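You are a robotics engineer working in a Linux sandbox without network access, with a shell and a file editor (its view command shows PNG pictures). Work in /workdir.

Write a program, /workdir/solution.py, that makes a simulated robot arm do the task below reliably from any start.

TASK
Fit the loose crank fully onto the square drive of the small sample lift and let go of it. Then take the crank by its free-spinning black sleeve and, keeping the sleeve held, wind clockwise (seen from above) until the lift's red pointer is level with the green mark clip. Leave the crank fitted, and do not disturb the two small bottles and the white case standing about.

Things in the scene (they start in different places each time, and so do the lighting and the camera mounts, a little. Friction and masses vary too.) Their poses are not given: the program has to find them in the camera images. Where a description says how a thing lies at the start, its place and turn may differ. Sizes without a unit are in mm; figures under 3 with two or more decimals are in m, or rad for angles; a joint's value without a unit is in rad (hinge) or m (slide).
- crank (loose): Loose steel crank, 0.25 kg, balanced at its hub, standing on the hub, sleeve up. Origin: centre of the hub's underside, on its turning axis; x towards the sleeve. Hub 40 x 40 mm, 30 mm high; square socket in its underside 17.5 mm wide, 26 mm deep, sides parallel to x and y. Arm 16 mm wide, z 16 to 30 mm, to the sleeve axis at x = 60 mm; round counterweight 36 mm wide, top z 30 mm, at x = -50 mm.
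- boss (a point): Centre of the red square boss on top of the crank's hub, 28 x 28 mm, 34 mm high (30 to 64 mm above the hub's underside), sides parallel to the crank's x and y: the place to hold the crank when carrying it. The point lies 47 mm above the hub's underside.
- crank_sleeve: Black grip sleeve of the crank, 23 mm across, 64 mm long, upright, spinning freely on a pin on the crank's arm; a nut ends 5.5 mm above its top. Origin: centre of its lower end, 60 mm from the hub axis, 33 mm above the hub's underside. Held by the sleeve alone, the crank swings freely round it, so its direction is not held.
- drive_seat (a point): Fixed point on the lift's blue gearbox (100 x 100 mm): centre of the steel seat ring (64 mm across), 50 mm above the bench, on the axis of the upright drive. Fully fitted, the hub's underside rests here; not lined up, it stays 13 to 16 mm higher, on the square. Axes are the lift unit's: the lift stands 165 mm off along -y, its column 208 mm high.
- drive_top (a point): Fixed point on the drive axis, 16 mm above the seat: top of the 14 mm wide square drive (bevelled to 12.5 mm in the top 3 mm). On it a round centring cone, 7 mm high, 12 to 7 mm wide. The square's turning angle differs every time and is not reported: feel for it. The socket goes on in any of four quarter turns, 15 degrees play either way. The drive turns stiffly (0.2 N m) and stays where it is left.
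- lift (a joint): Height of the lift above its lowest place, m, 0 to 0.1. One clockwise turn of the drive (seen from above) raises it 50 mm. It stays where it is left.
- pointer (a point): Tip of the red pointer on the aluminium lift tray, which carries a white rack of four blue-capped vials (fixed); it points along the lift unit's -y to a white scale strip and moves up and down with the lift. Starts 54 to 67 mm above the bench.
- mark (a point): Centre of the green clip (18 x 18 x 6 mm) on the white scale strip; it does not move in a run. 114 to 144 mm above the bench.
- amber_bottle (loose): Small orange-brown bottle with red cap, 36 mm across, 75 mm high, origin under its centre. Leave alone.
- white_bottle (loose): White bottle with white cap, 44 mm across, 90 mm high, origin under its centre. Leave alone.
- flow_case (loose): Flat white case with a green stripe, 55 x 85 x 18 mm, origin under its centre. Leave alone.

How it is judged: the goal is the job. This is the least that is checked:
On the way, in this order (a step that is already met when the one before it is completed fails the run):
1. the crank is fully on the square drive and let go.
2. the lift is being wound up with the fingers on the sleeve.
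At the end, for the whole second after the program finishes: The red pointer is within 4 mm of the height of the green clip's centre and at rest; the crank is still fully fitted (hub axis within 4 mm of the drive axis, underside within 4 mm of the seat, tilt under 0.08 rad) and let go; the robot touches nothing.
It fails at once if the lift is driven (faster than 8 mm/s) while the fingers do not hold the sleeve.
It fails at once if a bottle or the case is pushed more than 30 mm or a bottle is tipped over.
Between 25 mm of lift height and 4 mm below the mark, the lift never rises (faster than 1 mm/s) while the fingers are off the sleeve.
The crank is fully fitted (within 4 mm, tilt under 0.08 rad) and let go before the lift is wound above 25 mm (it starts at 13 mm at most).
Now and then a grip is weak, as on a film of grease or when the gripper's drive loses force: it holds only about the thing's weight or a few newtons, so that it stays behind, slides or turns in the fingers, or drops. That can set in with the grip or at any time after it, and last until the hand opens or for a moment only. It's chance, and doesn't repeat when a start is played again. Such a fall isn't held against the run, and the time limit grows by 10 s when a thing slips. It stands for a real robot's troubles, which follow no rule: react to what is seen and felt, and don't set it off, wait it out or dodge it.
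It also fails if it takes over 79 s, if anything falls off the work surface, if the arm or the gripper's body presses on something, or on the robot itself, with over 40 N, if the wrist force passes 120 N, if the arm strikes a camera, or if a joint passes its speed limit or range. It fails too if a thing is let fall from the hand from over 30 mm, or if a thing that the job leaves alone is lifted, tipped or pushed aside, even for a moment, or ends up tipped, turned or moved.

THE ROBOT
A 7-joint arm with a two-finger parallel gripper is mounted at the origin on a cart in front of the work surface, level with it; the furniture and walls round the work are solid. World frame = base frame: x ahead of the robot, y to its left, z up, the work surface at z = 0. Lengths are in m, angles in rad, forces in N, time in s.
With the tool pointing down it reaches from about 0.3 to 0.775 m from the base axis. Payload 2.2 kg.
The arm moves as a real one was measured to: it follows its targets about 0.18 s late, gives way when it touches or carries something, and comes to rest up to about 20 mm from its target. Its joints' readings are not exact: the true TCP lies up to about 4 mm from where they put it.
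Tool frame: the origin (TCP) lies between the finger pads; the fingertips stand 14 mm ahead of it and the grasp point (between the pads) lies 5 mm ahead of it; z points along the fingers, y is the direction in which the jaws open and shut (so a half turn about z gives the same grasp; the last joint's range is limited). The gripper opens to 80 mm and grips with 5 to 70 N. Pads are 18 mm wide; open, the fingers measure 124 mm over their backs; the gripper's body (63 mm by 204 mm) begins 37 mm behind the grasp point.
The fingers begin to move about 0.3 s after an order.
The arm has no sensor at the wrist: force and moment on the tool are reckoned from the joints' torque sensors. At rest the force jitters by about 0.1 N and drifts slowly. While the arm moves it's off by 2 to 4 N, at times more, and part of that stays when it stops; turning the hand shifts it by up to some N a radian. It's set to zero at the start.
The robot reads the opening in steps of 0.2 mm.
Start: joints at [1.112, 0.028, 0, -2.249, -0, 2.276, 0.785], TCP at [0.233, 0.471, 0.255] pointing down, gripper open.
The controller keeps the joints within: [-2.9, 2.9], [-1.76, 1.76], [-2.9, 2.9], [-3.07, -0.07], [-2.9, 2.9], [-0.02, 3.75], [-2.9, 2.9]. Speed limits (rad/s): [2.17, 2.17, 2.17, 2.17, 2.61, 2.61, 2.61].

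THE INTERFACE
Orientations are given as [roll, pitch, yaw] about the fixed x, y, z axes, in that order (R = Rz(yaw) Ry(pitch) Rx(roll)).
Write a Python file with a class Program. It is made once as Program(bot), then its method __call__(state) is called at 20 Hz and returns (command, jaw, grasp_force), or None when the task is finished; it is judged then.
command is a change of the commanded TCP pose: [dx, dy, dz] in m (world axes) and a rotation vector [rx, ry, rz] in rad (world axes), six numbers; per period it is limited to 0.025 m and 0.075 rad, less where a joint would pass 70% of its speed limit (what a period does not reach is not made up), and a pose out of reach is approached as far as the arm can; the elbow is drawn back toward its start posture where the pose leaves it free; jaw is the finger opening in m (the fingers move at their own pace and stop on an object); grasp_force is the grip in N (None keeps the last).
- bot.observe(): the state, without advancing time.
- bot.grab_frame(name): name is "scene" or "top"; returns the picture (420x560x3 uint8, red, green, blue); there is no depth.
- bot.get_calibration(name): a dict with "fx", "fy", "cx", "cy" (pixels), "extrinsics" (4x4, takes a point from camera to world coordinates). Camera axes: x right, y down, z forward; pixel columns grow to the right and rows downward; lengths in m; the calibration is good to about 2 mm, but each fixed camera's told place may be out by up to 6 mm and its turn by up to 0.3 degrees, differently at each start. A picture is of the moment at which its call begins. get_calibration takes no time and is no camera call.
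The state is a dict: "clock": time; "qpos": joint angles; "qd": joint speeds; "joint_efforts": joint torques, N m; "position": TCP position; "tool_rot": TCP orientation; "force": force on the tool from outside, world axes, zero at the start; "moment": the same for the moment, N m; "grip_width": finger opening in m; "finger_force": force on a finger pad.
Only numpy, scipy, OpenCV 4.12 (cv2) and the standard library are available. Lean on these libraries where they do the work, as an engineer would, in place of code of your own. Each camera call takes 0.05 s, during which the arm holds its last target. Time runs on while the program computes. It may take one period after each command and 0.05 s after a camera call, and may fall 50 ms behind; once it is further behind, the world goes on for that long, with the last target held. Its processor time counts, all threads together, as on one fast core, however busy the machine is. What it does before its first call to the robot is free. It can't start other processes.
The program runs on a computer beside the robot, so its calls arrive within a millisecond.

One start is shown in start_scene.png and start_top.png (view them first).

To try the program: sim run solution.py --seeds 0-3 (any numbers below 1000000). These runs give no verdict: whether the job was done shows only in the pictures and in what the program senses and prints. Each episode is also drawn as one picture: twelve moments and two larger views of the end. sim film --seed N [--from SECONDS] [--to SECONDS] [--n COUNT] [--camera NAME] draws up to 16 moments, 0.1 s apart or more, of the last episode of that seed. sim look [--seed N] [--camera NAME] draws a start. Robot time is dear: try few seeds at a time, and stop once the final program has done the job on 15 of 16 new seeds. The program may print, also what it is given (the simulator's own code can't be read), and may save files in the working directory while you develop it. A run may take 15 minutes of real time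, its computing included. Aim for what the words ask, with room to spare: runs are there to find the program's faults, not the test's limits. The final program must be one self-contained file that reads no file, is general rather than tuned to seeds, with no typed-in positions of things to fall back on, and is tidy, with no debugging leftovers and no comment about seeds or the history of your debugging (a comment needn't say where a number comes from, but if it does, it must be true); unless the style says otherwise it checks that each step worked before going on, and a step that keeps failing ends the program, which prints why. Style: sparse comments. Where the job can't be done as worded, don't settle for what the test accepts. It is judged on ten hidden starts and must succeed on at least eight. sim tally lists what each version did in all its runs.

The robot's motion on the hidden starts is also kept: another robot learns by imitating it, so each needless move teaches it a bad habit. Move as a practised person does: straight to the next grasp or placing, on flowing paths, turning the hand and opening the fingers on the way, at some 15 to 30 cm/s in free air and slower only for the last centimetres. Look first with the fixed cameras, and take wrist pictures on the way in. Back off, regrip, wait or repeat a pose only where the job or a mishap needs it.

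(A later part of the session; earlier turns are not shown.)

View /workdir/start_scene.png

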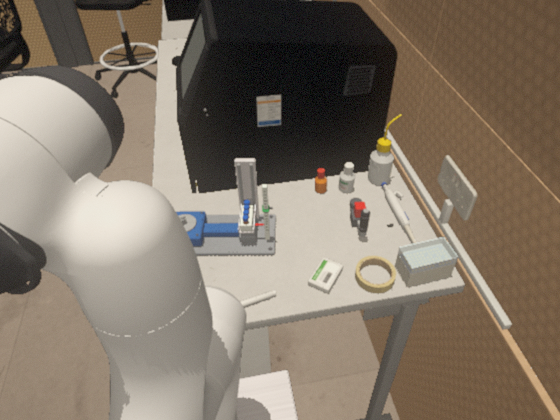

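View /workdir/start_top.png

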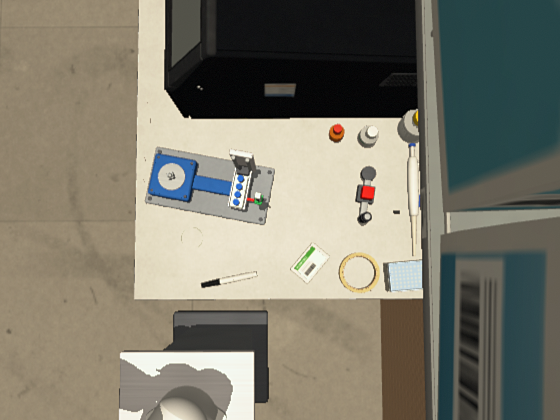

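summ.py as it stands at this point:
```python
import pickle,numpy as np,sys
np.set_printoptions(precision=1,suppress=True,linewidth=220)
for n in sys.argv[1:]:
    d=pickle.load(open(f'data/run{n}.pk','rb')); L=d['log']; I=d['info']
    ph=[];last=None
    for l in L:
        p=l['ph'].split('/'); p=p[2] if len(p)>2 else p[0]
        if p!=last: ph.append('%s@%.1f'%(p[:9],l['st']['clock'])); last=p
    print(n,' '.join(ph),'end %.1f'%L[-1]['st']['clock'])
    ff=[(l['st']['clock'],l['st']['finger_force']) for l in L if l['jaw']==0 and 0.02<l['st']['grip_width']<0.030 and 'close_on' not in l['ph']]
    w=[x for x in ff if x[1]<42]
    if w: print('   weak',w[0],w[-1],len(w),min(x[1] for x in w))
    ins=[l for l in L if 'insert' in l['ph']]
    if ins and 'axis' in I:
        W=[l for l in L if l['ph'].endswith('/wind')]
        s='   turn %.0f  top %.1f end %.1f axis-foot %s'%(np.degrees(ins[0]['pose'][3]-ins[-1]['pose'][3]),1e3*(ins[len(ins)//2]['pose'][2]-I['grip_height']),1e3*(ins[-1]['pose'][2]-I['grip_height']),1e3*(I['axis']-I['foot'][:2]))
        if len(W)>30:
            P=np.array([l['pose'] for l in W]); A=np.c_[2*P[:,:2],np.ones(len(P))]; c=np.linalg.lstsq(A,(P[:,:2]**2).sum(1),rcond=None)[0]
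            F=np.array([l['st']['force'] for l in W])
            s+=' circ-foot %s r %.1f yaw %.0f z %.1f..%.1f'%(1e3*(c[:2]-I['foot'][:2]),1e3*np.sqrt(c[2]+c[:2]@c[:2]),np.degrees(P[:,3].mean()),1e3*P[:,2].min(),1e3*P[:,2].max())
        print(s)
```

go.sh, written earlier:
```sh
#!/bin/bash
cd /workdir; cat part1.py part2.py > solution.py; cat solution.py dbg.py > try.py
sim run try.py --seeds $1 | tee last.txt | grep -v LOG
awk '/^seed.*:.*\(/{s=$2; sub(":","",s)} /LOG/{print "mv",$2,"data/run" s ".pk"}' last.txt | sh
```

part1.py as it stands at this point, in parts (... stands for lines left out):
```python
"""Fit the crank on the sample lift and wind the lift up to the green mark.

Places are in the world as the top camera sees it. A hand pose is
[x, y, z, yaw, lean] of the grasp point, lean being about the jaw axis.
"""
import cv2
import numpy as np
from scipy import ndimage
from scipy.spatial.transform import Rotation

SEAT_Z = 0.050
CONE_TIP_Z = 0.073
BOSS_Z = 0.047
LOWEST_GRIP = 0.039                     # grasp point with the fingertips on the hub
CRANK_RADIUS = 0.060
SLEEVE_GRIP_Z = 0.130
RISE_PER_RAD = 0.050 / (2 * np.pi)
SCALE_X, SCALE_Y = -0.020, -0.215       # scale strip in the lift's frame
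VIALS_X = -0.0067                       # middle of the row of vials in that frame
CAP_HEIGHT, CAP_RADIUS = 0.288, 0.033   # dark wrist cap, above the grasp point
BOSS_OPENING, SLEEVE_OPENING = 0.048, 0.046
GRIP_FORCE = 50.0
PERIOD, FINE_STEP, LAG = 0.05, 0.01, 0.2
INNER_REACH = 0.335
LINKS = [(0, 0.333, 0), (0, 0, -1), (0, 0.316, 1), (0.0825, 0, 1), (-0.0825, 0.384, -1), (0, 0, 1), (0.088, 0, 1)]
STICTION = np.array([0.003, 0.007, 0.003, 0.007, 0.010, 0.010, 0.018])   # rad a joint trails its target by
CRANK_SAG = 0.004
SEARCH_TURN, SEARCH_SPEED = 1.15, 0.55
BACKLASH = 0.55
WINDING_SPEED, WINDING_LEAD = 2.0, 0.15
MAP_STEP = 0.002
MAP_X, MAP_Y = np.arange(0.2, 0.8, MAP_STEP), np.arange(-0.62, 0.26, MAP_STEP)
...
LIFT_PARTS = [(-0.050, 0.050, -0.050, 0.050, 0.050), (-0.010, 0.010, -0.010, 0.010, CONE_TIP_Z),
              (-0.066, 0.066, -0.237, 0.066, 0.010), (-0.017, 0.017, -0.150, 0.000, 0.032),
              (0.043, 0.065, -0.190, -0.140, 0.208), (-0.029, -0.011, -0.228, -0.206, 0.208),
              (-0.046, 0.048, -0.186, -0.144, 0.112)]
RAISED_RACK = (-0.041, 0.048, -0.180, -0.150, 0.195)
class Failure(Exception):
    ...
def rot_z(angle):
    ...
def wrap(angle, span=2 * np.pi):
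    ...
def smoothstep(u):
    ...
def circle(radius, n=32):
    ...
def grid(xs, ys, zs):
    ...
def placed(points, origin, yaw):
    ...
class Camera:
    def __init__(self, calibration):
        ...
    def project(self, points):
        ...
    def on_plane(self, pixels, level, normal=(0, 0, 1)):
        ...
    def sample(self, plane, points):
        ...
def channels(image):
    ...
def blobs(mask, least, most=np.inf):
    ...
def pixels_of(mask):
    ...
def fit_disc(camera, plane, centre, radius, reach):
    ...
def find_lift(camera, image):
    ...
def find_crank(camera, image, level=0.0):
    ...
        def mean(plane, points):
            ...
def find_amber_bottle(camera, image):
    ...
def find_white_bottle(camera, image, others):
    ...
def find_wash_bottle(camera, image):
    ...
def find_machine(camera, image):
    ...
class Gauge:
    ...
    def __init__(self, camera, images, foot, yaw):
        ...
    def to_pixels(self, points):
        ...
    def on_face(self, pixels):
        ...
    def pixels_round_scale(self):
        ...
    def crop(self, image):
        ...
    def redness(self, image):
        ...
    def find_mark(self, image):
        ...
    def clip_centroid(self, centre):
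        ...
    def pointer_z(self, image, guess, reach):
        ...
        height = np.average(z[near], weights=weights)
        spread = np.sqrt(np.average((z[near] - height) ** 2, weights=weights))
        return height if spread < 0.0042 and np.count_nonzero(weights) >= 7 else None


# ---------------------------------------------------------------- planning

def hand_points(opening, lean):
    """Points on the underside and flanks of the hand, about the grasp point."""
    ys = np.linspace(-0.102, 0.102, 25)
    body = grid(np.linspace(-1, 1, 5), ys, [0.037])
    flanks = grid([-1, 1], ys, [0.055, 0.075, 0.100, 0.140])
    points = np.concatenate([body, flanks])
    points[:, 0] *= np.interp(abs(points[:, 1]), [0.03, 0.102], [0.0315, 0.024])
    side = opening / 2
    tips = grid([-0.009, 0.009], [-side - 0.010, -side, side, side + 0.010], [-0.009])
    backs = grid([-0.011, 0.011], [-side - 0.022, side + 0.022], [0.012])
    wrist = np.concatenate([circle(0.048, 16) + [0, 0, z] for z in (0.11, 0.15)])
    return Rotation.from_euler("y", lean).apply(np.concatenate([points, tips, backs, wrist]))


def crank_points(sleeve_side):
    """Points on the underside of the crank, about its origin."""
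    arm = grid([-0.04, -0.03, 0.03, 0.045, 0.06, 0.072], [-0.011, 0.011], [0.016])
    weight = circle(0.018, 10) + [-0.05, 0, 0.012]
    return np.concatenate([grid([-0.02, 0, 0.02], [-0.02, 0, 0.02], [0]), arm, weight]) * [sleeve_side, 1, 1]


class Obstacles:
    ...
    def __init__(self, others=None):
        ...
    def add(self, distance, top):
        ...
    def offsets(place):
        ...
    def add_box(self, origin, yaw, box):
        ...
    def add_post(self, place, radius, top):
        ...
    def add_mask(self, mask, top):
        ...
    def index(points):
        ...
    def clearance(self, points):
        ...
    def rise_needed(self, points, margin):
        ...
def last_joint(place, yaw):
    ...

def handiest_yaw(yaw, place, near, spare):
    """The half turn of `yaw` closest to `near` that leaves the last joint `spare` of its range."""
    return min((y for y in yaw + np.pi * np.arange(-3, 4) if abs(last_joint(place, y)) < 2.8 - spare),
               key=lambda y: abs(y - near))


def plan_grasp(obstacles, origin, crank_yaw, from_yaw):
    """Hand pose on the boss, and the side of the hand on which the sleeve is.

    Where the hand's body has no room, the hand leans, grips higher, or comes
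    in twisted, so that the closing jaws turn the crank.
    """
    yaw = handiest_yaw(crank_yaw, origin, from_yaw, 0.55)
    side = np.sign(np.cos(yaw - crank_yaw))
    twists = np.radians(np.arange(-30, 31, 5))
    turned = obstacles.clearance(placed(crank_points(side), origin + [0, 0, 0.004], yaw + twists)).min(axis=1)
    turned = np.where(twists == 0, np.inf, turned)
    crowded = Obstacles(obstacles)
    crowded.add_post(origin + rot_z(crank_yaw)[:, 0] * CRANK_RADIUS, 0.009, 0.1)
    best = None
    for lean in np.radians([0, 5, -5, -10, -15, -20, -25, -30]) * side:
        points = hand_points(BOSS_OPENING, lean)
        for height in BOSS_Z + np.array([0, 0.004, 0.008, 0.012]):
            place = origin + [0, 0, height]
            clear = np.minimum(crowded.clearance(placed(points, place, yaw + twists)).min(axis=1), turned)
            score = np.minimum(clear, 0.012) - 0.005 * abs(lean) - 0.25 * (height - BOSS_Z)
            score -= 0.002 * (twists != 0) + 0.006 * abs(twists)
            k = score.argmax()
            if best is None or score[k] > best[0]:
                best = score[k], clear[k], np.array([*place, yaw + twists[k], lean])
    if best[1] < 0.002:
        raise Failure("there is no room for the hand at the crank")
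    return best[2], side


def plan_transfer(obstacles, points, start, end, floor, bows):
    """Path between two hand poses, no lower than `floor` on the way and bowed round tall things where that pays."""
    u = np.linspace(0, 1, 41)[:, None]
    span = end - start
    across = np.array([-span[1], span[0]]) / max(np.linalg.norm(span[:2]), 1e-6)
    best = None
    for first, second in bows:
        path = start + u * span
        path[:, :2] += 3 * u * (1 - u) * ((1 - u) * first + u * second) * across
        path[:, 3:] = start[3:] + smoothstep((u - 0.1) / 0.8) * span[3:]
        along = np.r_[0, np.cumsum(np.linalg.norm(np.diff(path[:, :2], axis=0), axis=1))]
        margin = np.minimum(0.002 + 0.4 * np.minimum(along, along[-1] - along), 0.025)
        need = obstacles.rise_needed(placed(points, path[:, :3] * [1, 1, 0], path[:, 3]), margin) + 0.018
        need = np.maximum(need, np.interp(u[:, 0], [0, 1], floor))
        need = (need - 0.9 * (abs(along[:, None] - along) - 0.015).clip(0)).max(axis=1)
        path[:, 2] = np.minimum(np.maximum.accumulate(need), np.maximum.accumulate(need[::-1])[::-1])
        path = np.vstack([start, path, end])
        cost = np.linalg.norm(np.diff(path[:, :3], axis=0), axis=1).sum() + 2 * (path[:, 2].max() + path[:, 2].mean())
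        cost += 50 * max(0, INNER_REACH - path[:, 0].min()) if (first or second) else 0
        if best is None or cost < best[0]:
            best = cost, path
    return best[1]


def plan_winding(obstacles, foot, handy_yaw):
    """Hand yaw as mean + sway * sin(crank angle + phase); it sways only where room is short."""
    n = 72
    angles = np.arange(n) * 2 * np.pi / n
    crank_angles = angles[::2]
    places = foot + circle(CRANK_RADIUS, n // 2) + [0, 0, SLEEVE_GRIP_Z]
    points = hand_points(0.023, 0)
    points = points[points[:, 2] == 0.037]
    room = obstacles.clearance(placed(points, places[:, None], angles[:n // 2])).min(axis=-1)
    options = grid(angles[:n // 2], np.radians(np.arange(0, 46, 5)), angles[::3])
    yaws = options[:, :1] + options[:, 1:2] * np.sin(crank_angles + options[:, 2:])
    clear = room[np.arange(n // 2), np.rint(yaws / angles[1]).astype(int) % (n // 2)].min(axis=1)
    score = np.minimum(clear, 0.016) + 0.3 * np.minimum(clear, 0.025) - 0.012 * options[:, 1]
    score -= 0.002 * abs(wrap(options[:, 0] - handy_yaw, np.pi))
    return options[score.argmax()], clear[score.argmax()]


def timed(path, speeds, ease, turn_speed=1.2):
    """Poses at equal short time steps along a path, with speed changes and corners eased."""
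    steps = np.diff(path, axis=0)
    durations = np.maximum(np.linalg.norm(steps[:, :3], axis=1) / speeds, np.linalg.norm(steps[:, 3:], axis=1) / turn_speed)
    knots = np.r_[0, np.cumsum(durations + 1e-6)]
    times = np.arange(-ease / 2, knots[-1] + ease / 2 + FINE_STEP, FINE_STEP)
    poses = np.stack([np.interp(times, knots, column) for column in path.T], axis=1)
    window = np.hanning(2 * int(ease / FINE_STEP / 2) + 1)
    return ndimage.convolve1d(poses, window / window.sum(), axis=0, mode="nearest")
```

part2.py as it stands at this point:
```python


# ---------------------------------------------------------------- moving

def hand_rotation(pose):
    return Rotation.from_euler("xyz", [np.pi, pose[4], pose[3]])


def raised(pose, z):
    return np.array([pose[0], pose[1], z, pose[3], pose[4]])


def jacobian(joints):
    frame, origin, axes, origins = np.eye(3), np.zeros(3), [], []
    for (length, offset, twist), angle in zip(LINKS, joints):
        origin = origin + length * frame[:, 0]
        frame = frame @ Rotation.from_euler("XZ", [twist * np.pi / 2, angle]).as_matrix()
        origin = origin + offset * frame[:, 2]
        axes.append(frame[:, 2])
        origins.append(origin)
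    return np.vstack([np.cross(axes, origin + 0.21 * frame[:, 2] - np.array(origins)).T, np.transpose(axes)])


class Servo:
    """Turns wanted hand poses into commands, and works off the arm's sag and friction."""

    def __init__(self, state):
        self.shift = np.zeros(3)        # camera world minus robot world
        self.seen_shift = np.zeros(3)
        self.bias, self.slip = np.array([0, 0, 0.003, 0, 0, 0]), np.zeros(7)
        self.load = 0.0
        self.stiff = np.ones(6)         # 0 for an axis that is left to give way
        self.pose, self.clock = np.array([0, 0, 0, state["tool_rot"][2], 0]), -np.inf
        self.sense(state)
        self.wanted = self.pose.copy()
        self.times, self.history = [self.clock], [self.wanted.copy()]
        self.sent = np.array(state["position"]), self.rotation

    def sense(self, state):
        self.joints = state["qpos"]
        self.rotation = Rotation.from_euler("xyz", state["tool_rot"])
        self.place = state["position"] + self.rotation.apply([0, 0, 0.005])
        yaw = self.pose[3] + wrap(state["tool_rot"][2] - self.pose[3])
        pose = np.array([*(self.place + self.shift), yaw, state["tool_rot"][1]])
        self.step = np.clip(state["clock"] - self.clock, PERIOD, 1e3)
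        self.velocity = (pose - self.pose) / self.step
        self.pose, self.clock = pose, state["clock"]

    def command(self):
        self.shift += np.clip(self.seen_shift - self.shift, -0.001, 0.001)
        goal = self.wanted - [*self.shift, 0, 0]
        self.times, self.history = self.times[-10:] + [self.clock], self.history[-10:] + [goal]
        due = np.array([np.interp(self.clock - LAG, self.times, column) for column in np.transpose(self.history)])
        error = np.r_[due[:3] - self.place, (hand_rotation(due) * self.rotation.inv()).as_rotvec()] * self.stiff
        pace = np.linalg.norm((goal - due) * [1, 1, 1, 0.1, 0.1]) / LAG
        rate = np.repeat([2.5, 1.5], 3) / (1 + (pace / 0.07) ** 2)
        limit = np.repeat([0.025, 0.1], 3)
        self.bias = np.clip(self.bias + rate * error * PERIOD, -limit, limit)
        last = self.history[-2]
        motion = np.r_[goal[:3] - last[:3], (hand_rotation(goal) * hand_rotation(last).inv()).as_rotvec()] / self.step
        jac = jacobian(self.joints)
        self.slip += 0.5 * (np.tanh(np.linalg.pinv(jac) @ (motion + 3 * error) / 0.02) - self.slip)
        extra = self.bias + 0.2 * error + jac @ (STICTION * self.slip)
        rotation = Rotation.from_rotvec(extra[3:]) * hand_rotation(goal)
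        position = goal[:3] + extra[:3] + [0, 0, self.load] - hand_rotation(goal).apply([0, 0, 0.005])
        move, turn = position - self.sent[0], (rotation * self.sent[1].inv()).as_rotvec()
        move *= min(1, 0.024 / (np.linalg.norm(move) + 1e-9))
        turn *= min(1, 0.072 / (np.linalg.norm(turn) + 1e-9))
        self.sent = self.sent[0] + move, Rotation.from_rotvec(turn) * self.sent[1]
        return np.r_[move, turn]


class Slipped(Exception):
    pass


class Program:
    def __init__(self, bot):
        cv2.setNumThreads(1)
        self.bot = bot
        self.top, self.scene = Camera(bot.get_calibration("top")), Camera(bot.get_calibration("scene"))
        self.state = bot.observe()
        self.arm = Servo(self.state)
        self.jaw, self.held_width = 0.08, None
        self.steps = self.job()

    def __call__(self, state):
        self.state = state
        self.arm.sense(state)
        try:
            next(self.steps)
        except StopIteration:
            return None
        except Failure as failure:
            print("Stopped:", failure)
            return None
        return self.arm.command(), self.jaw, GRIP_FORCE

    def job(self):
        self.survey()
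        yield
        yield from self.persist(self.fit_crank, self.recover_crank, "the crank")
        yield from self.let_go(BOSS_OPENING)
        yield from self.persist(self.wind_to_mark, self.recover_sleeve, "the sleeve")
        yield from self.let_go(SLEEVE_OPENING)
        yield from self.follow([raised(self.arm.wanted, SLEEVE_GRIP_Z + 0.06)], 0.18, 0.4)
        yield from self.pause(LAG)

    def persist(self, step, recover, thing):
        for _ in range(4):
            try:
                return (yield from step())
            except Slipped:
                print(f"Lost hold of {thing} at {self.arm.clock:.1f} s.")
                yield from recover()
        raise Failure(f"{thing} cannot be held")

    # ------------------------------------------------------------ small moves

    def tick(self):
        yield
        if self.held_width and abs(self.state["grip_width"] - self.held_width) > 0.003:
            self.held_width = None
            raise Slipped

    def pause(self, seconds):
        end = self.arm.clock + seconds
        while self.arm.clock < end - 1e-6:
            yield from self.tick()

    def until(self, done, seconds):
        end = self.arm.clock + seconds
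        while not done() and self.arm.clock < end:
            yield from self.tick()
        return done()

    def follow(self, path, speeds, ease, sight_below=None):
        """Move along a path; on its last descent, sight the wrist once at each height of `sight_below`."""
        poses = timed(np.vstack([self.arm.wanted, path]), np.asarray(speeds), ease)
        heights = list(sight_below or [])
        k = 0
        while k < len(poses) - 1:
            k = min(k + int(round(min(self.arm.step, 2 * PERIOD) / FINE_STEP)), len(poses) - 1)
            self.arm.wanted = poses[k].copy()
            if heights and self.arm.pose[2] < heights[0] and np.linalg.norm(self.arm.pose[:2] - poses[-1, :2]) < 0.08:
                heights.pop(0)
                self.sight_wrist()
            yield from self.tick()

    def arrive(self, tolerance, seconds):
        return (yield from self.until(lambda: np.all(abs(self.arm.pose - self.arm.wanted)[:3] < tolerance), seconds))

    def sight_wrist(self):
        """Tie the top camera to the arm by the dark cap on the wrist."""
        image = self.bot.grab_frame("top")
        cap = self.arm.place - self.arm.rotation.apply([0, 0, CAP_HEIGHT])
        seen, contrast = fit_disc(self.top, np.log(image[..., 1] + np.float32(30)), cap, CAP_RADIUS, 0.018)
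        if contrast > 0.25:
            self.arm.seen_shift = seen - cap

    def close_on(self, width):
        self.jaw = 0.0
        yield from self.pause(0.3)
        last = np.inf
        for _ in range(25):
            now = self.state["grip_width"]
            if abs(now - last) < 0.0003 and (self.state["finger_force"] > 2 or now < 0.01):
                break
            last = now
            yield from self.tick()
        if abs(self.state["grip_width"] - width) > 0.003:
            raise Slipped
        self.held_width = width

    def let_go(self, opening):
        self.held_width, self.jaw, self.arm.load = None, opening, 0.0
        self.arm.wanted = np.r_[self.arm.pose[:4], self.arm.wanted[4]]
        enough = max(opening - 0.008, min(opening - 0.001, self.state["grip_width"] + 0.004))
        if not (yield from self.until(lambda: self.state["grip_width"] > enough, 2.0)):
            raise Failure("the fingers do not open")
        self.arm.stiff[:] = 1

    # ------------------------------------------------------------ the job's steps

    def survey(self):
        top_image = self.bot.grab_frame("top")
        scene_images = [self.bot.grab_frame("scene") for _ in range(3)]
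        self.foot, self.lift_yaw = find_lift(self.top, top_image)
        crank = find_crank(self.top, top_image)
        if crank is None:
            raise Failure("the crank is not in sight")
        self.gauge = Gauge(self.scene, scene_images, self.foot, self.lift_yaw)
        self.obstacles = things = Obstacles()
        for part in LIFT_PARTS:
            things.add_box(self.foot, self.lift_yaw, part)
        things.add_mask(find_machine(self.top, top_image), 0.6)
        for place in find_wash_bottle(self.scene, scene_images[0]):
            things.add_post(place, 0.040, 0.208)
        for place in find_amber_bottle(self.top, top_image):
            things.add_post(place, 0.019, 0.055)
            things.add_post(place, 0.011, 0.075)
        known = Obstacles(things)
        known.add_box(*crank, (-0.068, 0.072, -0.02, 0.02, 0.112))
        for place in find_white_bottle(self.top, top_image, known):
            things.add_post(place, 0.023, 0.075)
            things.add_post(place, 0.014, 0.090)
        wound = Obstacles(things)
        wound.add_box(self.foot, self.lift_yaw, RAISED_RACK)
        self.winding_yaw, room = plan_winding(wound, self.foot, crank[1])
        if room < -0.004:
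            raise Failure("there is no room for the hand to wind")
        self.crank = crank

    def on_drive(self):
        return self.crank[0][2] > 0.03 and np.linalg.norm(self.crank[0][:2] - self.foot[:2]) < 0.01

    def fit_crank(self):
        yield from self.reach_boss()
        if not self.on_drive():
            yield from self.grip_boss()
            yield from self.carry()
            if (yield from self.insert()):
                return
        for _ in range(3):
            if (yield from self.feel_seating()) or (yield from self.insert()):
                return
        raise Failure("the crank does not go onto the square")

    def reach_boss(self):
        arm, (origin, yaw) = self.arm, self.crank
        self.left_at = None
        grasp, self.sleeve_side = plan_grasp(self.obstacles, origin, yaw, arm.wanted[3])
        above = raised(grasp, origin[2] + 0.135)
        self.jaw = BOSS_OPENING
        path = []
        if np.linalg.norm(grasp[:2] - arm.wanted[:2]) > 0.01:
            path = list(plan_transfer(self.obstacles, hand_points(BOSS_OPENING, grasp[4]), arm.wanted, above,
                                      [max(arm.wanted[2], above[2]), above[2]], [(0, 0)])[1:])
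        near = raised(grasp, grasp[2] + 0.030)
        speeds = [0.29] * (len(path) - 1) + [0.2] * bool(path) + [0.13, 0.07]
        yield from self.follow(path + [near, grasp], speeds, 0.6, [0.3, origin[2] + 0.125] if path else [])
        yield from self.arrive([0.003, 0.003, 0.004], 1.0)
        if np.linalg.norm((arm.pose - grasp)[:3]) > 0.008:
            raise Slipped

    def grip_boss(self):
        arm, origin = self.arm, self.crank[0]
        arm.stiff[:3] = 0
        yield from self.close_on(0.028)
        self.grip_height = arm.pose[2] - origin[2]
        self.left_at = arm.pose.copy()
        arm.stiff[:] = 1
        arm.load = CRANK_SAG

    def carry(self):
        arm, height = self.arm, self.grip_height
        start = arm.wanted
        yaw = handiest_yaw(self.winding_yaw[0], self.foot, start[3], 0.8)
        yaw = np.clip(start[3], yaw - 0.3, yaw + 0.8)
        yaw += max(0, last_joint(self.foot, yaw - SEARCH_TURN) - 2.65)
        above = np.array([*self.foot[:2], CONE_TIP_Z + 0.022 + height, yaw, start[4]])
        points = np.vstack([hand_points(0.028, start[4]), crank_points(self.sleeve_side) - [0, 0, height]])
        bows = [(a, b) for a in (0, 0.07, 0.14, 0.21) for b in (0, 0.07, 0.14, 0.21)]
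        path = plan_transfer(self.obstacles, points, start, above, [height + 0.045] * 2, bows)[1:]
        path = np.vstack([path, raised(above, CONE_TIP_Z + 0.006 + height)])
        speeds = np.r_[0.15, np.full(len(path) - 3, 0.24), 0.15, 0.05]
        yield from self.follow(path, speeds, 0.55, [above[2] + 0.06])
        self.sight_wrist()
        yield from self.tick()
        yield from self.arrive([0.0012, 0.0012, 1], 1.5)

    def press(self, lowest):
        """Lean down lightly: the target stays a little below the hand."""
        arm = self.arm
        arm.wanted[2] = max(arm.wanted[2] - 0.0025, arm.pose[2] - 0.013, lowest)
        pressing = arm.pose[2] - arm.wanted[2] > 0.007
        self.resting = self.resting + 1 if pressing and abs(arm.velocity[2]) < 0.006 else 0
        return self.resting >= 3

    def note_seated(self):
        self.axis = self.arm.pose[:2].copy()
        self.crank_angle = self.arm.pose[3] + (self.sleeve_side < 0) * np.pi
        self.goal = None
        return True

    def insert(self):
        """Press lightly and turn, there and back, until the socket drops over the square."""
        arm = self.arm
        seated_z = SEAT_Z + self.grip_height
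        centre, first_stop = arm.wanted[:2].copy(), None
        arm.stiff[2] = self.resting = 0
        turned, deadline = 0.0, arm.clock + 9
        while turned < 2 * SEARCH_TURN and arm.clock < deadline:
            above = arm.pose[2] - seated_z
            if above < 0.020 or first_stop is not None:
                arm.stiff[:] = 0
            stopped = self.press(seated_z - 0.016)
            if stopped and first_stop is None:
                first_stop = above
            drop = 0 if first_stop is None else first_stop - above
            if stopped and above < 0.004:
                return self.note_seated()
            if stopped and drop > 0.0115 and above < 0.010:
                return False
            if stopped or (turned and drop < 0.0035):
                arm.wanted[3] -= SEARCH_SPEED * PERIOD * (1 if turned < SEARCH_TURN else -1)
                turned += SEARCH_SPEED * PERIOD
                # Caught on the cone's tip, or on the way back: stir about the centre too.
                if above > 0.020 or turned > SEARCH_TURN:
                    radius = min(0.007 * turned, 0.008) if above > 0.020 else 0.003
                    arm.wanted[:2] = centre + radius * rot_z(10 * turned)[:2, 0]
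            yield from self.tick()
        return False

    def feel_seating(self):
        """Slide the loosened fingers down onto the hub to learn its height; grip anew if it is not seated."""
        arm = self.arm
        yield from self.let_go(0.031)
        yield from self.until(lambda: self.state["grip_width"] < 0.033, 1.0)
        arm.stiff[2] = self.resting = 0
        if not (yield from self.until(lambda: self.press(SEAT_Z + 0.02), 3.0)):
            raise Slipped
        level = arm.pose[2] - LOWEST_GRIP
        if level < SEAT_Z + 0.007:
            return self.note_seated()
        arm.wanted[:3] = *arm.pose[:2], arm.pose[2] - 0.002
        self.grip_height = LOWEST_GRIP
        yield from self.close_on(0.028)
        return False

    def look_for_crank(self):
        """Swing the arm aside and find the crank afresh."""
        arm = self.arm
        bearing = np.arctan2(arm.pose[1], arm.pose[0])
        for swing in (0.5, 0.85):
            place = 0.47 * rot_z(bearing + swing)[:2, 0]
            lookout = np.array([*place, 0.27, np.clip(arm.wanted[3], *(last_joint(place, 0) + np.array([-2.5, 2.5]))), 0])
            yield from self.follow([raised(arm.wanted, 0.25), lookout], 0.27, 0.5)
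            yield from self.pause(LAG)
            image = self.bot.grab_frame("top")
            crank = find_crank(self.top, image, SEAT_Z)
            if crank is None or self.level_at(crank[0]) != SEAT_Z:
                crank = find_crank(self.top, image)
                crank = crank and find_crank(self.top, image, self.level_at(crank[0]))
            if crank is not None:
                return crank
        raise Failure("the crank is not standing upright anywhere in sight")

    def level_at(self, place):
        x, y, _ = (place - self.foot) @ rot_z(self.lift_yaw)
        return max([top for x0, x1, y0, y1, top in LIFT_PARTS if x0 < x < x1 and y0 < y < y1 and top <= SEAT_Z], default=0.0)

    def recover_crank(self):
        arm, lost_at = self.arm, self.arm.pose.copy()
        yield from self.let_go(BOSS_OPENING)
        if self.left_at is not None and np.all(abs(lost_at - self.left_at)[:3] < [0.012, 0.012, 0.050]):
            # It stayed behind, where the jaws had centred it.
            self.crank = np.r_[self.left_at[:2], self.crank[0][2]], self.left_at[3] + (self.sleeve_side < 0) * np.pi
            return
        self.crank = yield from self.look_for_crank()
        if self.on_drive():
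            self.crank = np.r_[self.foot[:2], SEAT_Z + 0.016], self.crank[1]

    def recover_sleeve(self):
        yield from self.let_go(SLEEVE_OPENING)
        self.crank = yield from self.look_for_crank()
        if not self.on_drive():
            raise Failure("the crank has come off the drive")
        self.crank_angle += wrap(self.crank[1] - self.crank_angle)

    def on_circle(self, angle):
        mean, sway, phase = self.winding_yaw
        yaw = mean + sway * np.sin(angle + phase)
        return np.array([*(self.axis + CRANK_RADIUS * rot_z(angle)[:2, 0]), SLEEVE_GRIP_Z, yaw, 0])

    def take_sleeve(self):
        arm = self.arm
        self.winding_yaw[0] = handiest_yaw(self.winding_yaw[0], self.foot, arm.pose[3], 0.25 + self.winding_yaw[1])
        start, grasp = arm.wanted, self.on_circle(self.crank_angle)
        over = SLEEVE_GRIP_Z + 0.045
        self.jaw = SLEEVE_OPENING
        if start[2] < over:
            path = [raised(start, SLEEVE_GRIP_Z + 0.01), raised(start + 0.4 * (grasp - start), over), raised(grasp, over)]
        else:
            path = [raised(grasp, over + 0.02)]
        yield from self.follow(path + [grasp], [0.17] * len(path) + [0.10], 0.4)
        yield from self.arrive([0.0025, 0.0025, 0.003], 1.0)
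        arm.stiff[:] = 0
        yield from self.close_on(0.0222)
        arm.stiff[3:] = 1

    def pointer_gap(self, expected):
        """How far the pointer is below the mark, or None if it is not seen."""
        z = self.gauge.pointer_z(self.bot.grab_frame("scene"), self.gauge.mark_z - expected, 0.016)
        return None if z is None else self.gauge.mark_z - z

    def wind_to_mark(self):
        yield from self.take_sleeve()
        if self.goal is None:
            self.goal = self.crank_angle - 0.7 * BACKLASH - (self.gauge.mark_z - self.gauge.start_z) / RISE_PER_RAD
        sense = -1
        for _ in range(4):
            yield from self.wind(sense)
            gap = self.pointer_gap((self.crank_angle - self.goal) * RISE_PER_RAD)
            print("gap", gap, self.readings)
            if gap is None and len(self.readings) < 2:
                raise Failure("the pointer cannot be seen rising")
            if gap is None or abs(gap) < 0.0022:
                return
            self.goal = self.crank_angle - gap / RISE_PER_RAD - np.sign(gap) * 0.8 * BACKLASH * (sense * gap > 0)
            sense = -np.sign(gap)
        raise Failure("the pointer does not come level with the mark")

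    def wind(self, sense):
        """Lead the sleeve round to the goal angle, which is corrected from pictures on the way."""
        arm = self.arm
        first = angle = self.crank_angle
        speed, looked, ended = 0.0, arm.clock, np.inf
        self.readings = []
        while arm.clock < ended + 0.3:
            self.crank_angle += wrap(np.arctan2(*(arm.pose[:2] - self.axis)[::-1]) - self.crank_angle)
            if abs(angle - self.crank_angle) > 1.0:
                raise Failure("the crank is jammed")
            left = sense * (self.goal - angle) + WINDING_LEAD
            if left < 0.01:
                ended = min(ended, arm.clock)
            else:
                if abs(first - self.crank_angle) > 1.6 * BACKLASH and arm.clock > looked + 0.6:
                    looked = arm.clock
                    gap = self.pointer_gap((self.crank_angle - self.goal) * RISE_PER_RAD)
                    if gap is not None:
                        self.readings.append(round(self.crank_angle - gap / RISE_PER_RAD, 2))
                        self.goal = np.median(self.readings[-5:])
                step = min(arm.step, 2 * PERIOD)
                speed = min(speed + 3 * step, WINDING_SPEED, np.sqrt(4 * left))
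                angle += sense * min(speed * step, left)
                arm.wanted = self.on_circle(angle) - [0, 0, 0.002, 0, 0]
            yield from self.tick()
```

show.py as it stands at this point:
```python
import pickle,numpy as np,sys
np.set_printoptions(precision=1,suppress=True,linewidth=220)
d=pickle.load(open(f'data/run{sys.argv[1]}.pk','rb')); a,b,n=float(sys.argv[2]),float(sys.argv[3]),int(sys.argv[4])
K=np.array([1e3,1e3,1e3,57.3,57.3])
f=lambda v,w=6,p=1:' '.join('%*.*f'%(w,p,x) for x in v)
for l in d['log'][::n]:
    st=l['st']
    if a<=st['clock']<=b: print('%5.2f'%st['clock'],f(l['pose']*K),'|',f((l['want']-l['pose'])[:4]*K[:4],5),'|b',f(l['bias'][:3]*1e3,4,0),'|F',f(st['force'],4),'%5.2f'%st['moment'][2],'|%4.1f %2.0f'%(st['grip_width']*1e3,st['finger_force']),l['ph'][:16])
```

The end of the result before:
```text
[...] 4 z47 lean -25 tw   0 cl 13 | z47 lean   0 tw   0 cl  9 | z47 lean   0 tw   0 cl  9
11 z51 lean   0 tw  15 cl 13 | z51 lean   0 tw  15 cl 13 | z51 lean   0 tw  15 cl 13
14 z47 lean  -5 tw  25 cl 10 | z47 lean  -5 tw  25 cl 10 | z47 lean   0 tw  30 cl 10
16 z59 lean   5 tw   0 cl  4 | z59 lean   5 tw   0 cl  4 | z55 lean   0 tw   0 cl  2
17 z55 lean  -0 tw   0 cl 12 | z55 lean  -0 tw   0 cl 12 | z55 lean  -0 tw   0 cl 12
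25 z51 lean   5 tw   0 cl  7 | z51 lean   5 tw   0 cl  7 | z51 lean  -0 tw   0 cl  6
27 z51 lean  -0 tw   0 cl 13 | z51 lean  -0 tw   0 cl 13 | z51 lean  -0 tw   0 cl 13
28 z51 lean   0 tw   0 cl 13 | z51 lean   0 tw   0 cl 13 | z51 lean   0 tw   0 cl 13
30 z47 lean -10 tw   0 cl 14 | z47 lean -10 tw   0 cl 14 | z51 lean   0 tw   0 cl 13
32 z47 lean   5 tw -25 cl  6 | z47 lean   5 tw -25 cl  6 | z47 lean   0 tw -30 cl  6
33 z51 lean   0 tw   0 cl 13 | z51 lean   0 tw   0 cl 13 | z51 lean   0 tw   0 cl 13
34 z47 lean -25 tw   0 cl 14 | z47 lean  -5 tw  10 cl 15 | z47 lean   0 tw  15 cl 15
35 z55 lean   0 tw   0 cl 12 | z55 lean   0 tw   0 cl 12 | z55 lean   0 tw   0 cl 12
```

```bash
cd /workdir; python3 - <<'E'
s=open('part1.py').read()
s=s.replace("A hand pose is\n[x, y, z, yaw, lean] of the grasp point, lean being about the jaw axis.","A hand pose is\n[x, y, z, yaw] of the grasp point, with the fingers pointing down.")
s=s.replace("CAP_HEIGHT, CAP_RADIUS = 0.288, 0.033   # dark wrist cap, above the grasp point","CAP_HEIGHT, CAP_RADIUS = 0.287, 0.033   # dark wrist cap, above the grasp point\nCAP_ASIDE = 0.004                       # along the axis of joint 6")
s=s.replace("GRIP_FORCE = 50.0","GRIP_FORCE, FULL_FORCE = 50.0, 70.0")
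a=s.index("def hand_points"); b=s.index("def crank_points")
s=s[:a]+'''def body_points():
    """Points on the underside of the gripper's body, about the grasp point."""
    points = grid(np.linspace(-1, 1, 5), np.linspace(-0.102, 0.102, 25), [0.037])
    points[:, 0] *= np.interp(abs(points[:, 1]), [0.03, 0.102], [0.0315, 0.024])
    return points


def hand_points(opening):
    side = opening / 2
    tips = grid([-0.009, 0.009], [-side - 0.010, -side, side, side + 0.010], [-0.009])
    backs = grid([-0.011, 0.011], [-side - 0.022, side + 0.022], [0.012])
    return np.concatenate([body_points(), tips, backs, circle(0.048, 16) + [0, 0, 0.11]])


'''+s[b:]
s=s.replace("def crank_points(sleeve_side):","def crank_points():").replace(" * [sleeve_side, 1, 1]","")
a=s.index("def plan_grasp"); b=s.index("def plan_transfer")
s=s[:a]+'''def plan_grasp(obstacles, origin, crank_yaw, from_yaw):
    """Hand pose on the boss. Where its body has no room, the hand grips higher or twisted, across the corners."""
    yaw = handiest_yaw(crank_yaw, origin, from_yaw, 0.65)
    crowded = Obstacles(obstacles)
    crowded.add_post(origin + rot_z(crank_yaw)[:, 0] * CRANK_RADIUS, 0.009, origin[2] + 0.1025)
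    rises, twists, _ = grid([0, 0.004, 0.008, 0.012], np.radians(np.arange(-35, 36, 5)), [0]).T
    places = origin + np.outer(BOSS_Z + rises, [0, 0, 1])
    clear = crowded.clearance(placed(hand_points(BOSS_OPENING), places, yaw + twists)).min(axis=1)
    k = (np.minimum(clear, 0.010) - 0.25 * rises - 0.002 * (twists != 0) - 0.004 * abs(twists)).argmax()
    if clear[k] < -0.002:
        raise Failure("there is no room for the hand at the crank")
    return np.array([*places[k], yaw + twists[k]])


'''+s[b:]
s=s.replace("""    points = hand_points(0.023, 0)
    points = points[points[:, 2] == 0.037]
    room = obstacles.clearance(placed(points,""","""    room = obstacles.clearance(placed(body_points(),""")
s=s.replace("np.linalg.norm(steps[:, 3:], axis=1) / turn_speed","abs(steps[:, 3]) / turn_speed")
open('part1.py','w').write(s)

s=open('part2.py').read()
s=s.replace("[np.pi, pose[4], pose[3]]","[np.pi, 0, pose[3]]").replace("z, pose[3], pose[4]])","z, pose[3]])")
s=s.replace('state["tool_rot"][2], 0]), -np.inf','state["tool_rot"][2]]), -np.inf').replace(', yaw, state["tool_rot"][1]])',', yaw])')
s=s.replace("[*self.shift, 0, 0]","[*self.shift, 0]").replace("[1, 1, 1, 0.1, 0.1]","[1, 1, 1, 0.1]")
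s=s.replace("self.jaw, self.held_width = 0.08, None","self.jaw, self.force = 0.08, GRIP_FORCE\n        self.held_widths, self.weak = None, False")
s=s.replace("self.jaw, GRIP_FORCE\n","self.jaw, self.force\n")
a=s.index("    def tick(self):"); b=s.index("    def pause")
s=s[:a]+'''    def tick(self):
        """Let one period pass, minding the grip."""
        before = self.state["finger_force"]
        yield
        if self.held_widths:
            if not self.held_widths[0] < self.state["grip_width"] < self.held_widths[1]:
                self.held_widths = None
                raise Slipped
            if max(before, self.state["finger_force"]) < 0.6 * GRIP_FORCE:
                self.weak, self.force = True, FULL_FORCE

'''+s[b:]
s=s.replace("cap = self.arm.place - self.arm.rotation.apply([0, 0, CAP_HEIGHT])","cap = self.arm.place - self.arm.rotation.apply([0, 0, CAP_HEIGHT]) + CAP_ASIDE * jacobian(self.arm.joints)[3:, 5]")
s=s.replace("def close_on(self, width):\n        self.jaw = 0.0","def close_on(self, widths):\n        self.jaw, self.force, self.weak = 0.0, GRIP_FORCE, False")
s=s.replace("""        if abs(self.state["grip_width"] - width) > 0.003:
            raise Slipped
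        self.held_width = width""","""        if not widths[0] < self.state["grip_width"] < widths[1]:
            raise Slipped
        self.held_widths = widths""")
s=s.replace("self.held_width, self.jaw, self.arm.load","self.held_widths, self.jaw, self.arm.load").replace("np.r_[self.arm.pose[:4], self.arm.wanted[4]]","self.arm.pose.copy()")
s=s.replace("close_on(0.028)","close_on(BOSS_WIDTHS)").replace("close_on(0.0222)","close_on(SLEEVE_WIDTHS)")
s=s.replace("grasp, self.sleeve_side = plan_grasp(self.obstacles, origin, yaw, arm.wanted[3])","grasp = plan_grasp(self.obstacles, origin, yaw, arm.wanted[3])\n        self.in_hand = wrap(yaw - grasp[3])")
s=s.replace("hand_points(BOSS_OPENING, grasp[4])","hand_points(BOSS_OPENING)").replace("height, yaw, start[4]])","height, yaw])")
s=s.replace("np.vstack([hand_points(0.028, start[4]), crank_points(self.sleeve_side) - [0, 0, height]])","np.vstack([hand_points(0.028), crank_points() @ rot_z(self.in_hand).T - [0, 0, height]])")
s=s.replace("self.crank_angle = self.arm.pose[3] + (self.sleeve_side < 0) * np.pi","self.crank_angle = self.arm.pose[3] + self.in_hand")
s=s.replace("self.left_at[3] + (self.sleeve_side < 0) * np.pi","self.left_at[3] + self.in_hand")
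s=s.replace("np.array([-2.5, 2.5]))), 0])","np.array([-2.5, 2.5])))])").replace("SLEEVE_GRIP_Z, yaw, 0])","SLEEVE_GRIP_Z, yaw])").replace("[0, 0, 0.002, 0, 0]","[0, 0, 0.002, 0]")
s=s.replace("    def grip_boss(self):",'''    def read_twist(self):
        """The opening tells how far the boss is twisted between the pads."""
        twist = wrap(self.in_hand, np.pi)
        felt = np.interp(self.state["grip_width"], [0.0281, 0.0293, 0.0338, 0.0372], [0, 0.15, 0.38, 0.61])
        self.in_hand += np.clip(twist, -felt, felt) - twist

    def grip_boss(self):''')
s=s.replace("        self.grip_height = arm.pose[2] - origin[2]\n","        self.read_twist()\n        self.grip_height = arm.pose[2] - origin[2]\n")
s=s.replace("""            if stopped and above < 0.004:
                return self.note_seated()""","""            if stopped and above < 0.004:
                self.read_twist()
                return not self.weak and self.note_seated()""")
# weak grip while lifting off
s=s.replace("def follow(self, path, speeds, ease, sight_below=None):","def follow(self, path, speeds, ease, sight_below=(), stop=lambda: False):").replace("heights = list(sight_below or [])","heights = list(sight_below)").replace("while k < len(poses) - 1:","while k < len(poses) - 1 and not stop():")
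s=s.replace("""        yield from self.follow(path, speeds, 0.55, [above[2] + 0.06])
""","""
        def weak_at_lift_off():
            return self.weak and np.linalg.norm(arm.wanted[:2] - start[:2]) < 0.008

        yield from self.follow(path, speeds, 0.55, [above[2] + 0.06], weak_at_lift_off)
        if weak_at_lift_off():
            yield from self.follow([start], 0.12, 0.3)
            yield from self.until(lambda: arm.pose[2] < self.left_at[2] + 0.005, 0.8)
            raise Slipped
""")
s=s.replace("""        yield from self.let_go(SLEEVE_OPENING)
        self.crank = yield from self.look_for_crank()
        if not self.on_drive():""","""        still_between_pads = self.held_widths is not None
        if still_between_pads:
            self.arm.wanted = self.arm.pose.copy()
            yield from self.pause(LAG)
        yield from self.let_go(SLEEVE_OPENING)
        if still_between_pads:
            return
        self.crank = yield from self.look_for_crank()
        if not self.on_drive():""")
s=s.replace("""        if start[2] < over:
            path =""","""        if np.linalg.norm((grasp - start)[:3]) < 0.015:
            path = []
        elif start[2] < over:
            path =""")
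s=s.replace("""            if abs(angle - self.crank_angle) > 1.0:""","""            if self.weak:
                raise Slipped
            if abs(angle - self.crank_angle) > 1.0:""")
s=s.replace("""        still_between_pads = self.held_widths is not None
        if still_between_pads:
            self.arm.wanted = self.arm.pose.copy()
            yield from self.pause(LAG)
        yield from self.let_go(SLEEVE_OPENING)
        if still_between_pads:
            return
""","""        self.held_widths, self.arm.wanted = None, self.arm.pose.copy()
        yield from self.pause(LAG + 0.1)
        still_between_pads = self.state["grip_width"] > 0.0215 and self.jaw == 0
        yield from self.let_go(SLEEVE_OPENING)
        if still_between_pads and self.state["grip_width"] < 0.05:
            self.crank_angle = self.hand_angle()
            return
""").replace("""still_between_pads = self.state["grip_width"] > 0.0215 and self.jaw == 0""","""still_between_pads = 0.0215 < self.state["grip_width"] < 0.024""").replace(""" and self.state["grip_width"] < 0.05:""",":")
s=s.replace("            self.crank_angle += wrap(np.arctan2(*(arm.pose[:2] - self.axis)[::-1]) - self.crank_angle)\n","            self.crank_angle = self.hand_angle()\n")
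s=s.replace("    def take_sleeve(self):",'''    def hand_angle(self):
        x, y = self.arm.pose[:2] - self.axis
        return self.crank_angle + wrap(np.arctan2(y, x) - self.crank_angle)

    def take_sleeve(self):''')
s=s.replace('print("gap", gap, self.readings)','print("gap", gap and round(gap*1e3,1), np.array(self.readings))')
open('part2.py','w').write(s)
E
sed -i 's/^GRIP_FORCE, FULL/BOSS_WIDTHS, SLEEVE_WIDTHS = (0.025, 0.0395), (0.020, 0.025)\nGRIP_FORCE, FULL/' part1.py
sed -i "s/K=np.array(\[1e3,1e3,1e3,57.3,57.3\])/K=np.array([1e3,1e3,1e3,57.3])/; s/l\['ph'\]\[:16\]/'\/'.join(x[:8] for x in l['ph'].split('\/')[1:4])/" show.py
./go.sh 32,14,16,11,35,25,23,3 | grep -v drawn; python3 summ.py 32 14 16 11 35 25 23 3
```

```text
seed 32: ran (22.65 s)
  peaks (forces smoothed over 0.04 s; joint_speed as a share of its limit): {'wrist_N': 13.05, 'joint_speed': 0.39}
  printed:
    gap -0.7 [ -9.94  -9.87  -9.89 -10.13 -10.12  -9.95  -9.87]
seed 14: ran (24.2 s)
  peaks (forces smoothed over 0.04 s; joint_speed as a share of its limit): {'wrist_N': 11.14, 'joint_speed': 0.41}
  printed:
    gap 0.5 [-7.97 -8.03 -8.11 -8.17 -8.07 -8.08 -8.09]
seed 16: ran (21.0 s, 0.05 s of it while the program computed)
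  peaks (forces smoothed over 0.04 s; joint_speed as a share of its limit): {'wrist_N': 12.95, 'joint_speed': 0.53}
  printed:
    gap 0.5 [-4.83 -4.85 -4.87 -4.99 -4.88]
seed 11: ran (24.0 s)
  peaks (forces smoothed over 0.04 s; joint_speed as a share of its limit): {'wrist_N': 9.32, 'joint_speed': 0.41}
  printed:
    gap 0.2 [ -9.99 -10.03 -10.07 -10.14 -10.08 -10.02 -10.07 -10.04]
seed 35: ran (24.53 s, 0.08 s of it while the program computed)
  peaks (forces smoothed over 0.04 s; joint_speed as a share of its limit): {'wrist_N': 15.43, 'joint_speed': 0.42}
  printed:
    gap -0.0 [-12.33 -12.31 -12.34 -12.37 -12.35 -12.34]
seed 25: ran (21.95 s)
  peaks (forces smoothed over 0.04 s; joint_speed as a share of its limit): {'wrist_N': 15.27, 'joint_speed': 0.35}
  printed:
    gap 0.2 [-10.26 -10.27 -10.3  -10.33 -10.33 -10.29 -10.27]
seed 23: ran (22.8 s)
  peaks (forces smoothed over 0.04 s; joint_speed as a share of its limit): {'wrist_N': 15.58, 'joint_speed': 0.61}
  printed:
    gap 0.2 [-12.33 -12.32 -12.47 -12.43 -12.36 -12.33 -12.36]
seed 3: ran (32.35 s)
  peaks (forces smoothed over 0.04 s; joint_speed as a share of its limit): {'wrist_N': 12.7, 'joint_speed': 0.31}
  printed:
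    Stopped: the crank does not go onto the square
8 run
32 @0.0 reach_bos@0.2 grip_boss@4.8 carry@5.3 insert@9.5 let_go@10.6 take_slee@11.0 wind@13.7 let_go@19.7 follow@20.3 pause@21.1 @21.2 end 21.2
   turn -1  top 61.1 end 50.0 axis-foot [-0.2  0.4] circ-foot [ 4.1 -6.1] r 59.5 yaw -65 z 129.1..135.0
14 @0.0 reach_bos@0.2 grip_boss@4.9 carry@5.5 insert@10.0 let_go@11.8 take_slee@12.2 wind@15.7 let_go@21.2 follow@21.9 pause@22.6 @22.8 end 22.8
   turn 22  top 62.5 end 49.7 axis-foot [ 0.3 -0.2] circ-foot [-1.1  1.6] r 59.2 yaw 130 z 128.4..131.2
16 @0.0 reach_bos@0.3 grip_boss@5.2 carry@5.8 insert@9.8 let_go@10.8 take_slee@11.3 wind@13.6 let_go@18.1 follow@18.6 pause@19.4 @19.6 end 19.6
   turn -0  top 64.8 end 49.5 axis-foot [ 1.  -1.1] circ-foot [ 1.7 -1.1] r 60.0 yaw 121 z 128.1..130.3
11 @0.0 reach_bos@0.2 grip_boss@5.2 carry@5.7 insert@9.7 let_go@10.8 take_slee@11.3 wind@14.6 let_go@21.1 follow@21.6 pause@22.4 @22.6 end 22.6
   turn -0  top 65.0 end 49.5 axis-foot [1.8 0.1] circ-foot [2.8 0.7] r 59.0 yaw 60 z 129.7..133.2
35 @0.0 reach_bos@0.3 grip_boss@4.7 carry@5.3 insert@9.2 feel_seat@12.6 let_go@13.9 take_slee@14.3 wind@16.8 let_go@21.6 follow@22.2 pause@22.9 @23.1 end 23.1
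   weak (7.7833, 22.342522144317627) (7.7833, 22.342522144317627) 1 22.342522144317627
   turn 60  top 66.7 end 55.7 axis-foot [ 1.9 -3.3] circ-foot [ 3.6 -3.4] r 59.5 yaw -50 z 125.8..128.0
25 @0.0 reach_bos@0.2 grip_boss@4.9 carry@5.5 insert@9.6 let_go@10.8 take_slee@11.2 wind@13.4 let_go@19.0 follow@19.6 pause@20.4 @20.6 end 20.6
   turn -0  top 64.2 end 53.7 axis-foot [ 0.8 -0.7] circ-foot [ 3.1 -1.8] r 60.0 yaw 122 z 127.6..129.9
23 @0.0 reach_bos@0.2 grip_boss@5.0 carry@5.7 insert@9.7 let_go@10.6 take_slee@11.1 wind@14.0 let_go@19.9 follow@20.4 pause@21.2 @21.4 end 21.4
   turn -0  top 66.1 end 49.9 axis-foot [ 0.9 -0.9] circ-foot [ 0.1 -1. ] r 59.3 yaw 39 z 129.4..131.6
3 @0.0 reach_bos@0.2 grip_boss@4.5 carry@5.2 insert@9.5 feel_seat@14.4 insert@15.4 feel_seat@20.1 insert@21.1 feel_seat@25.5 insert@26.6 @30.9 end 30.9
```

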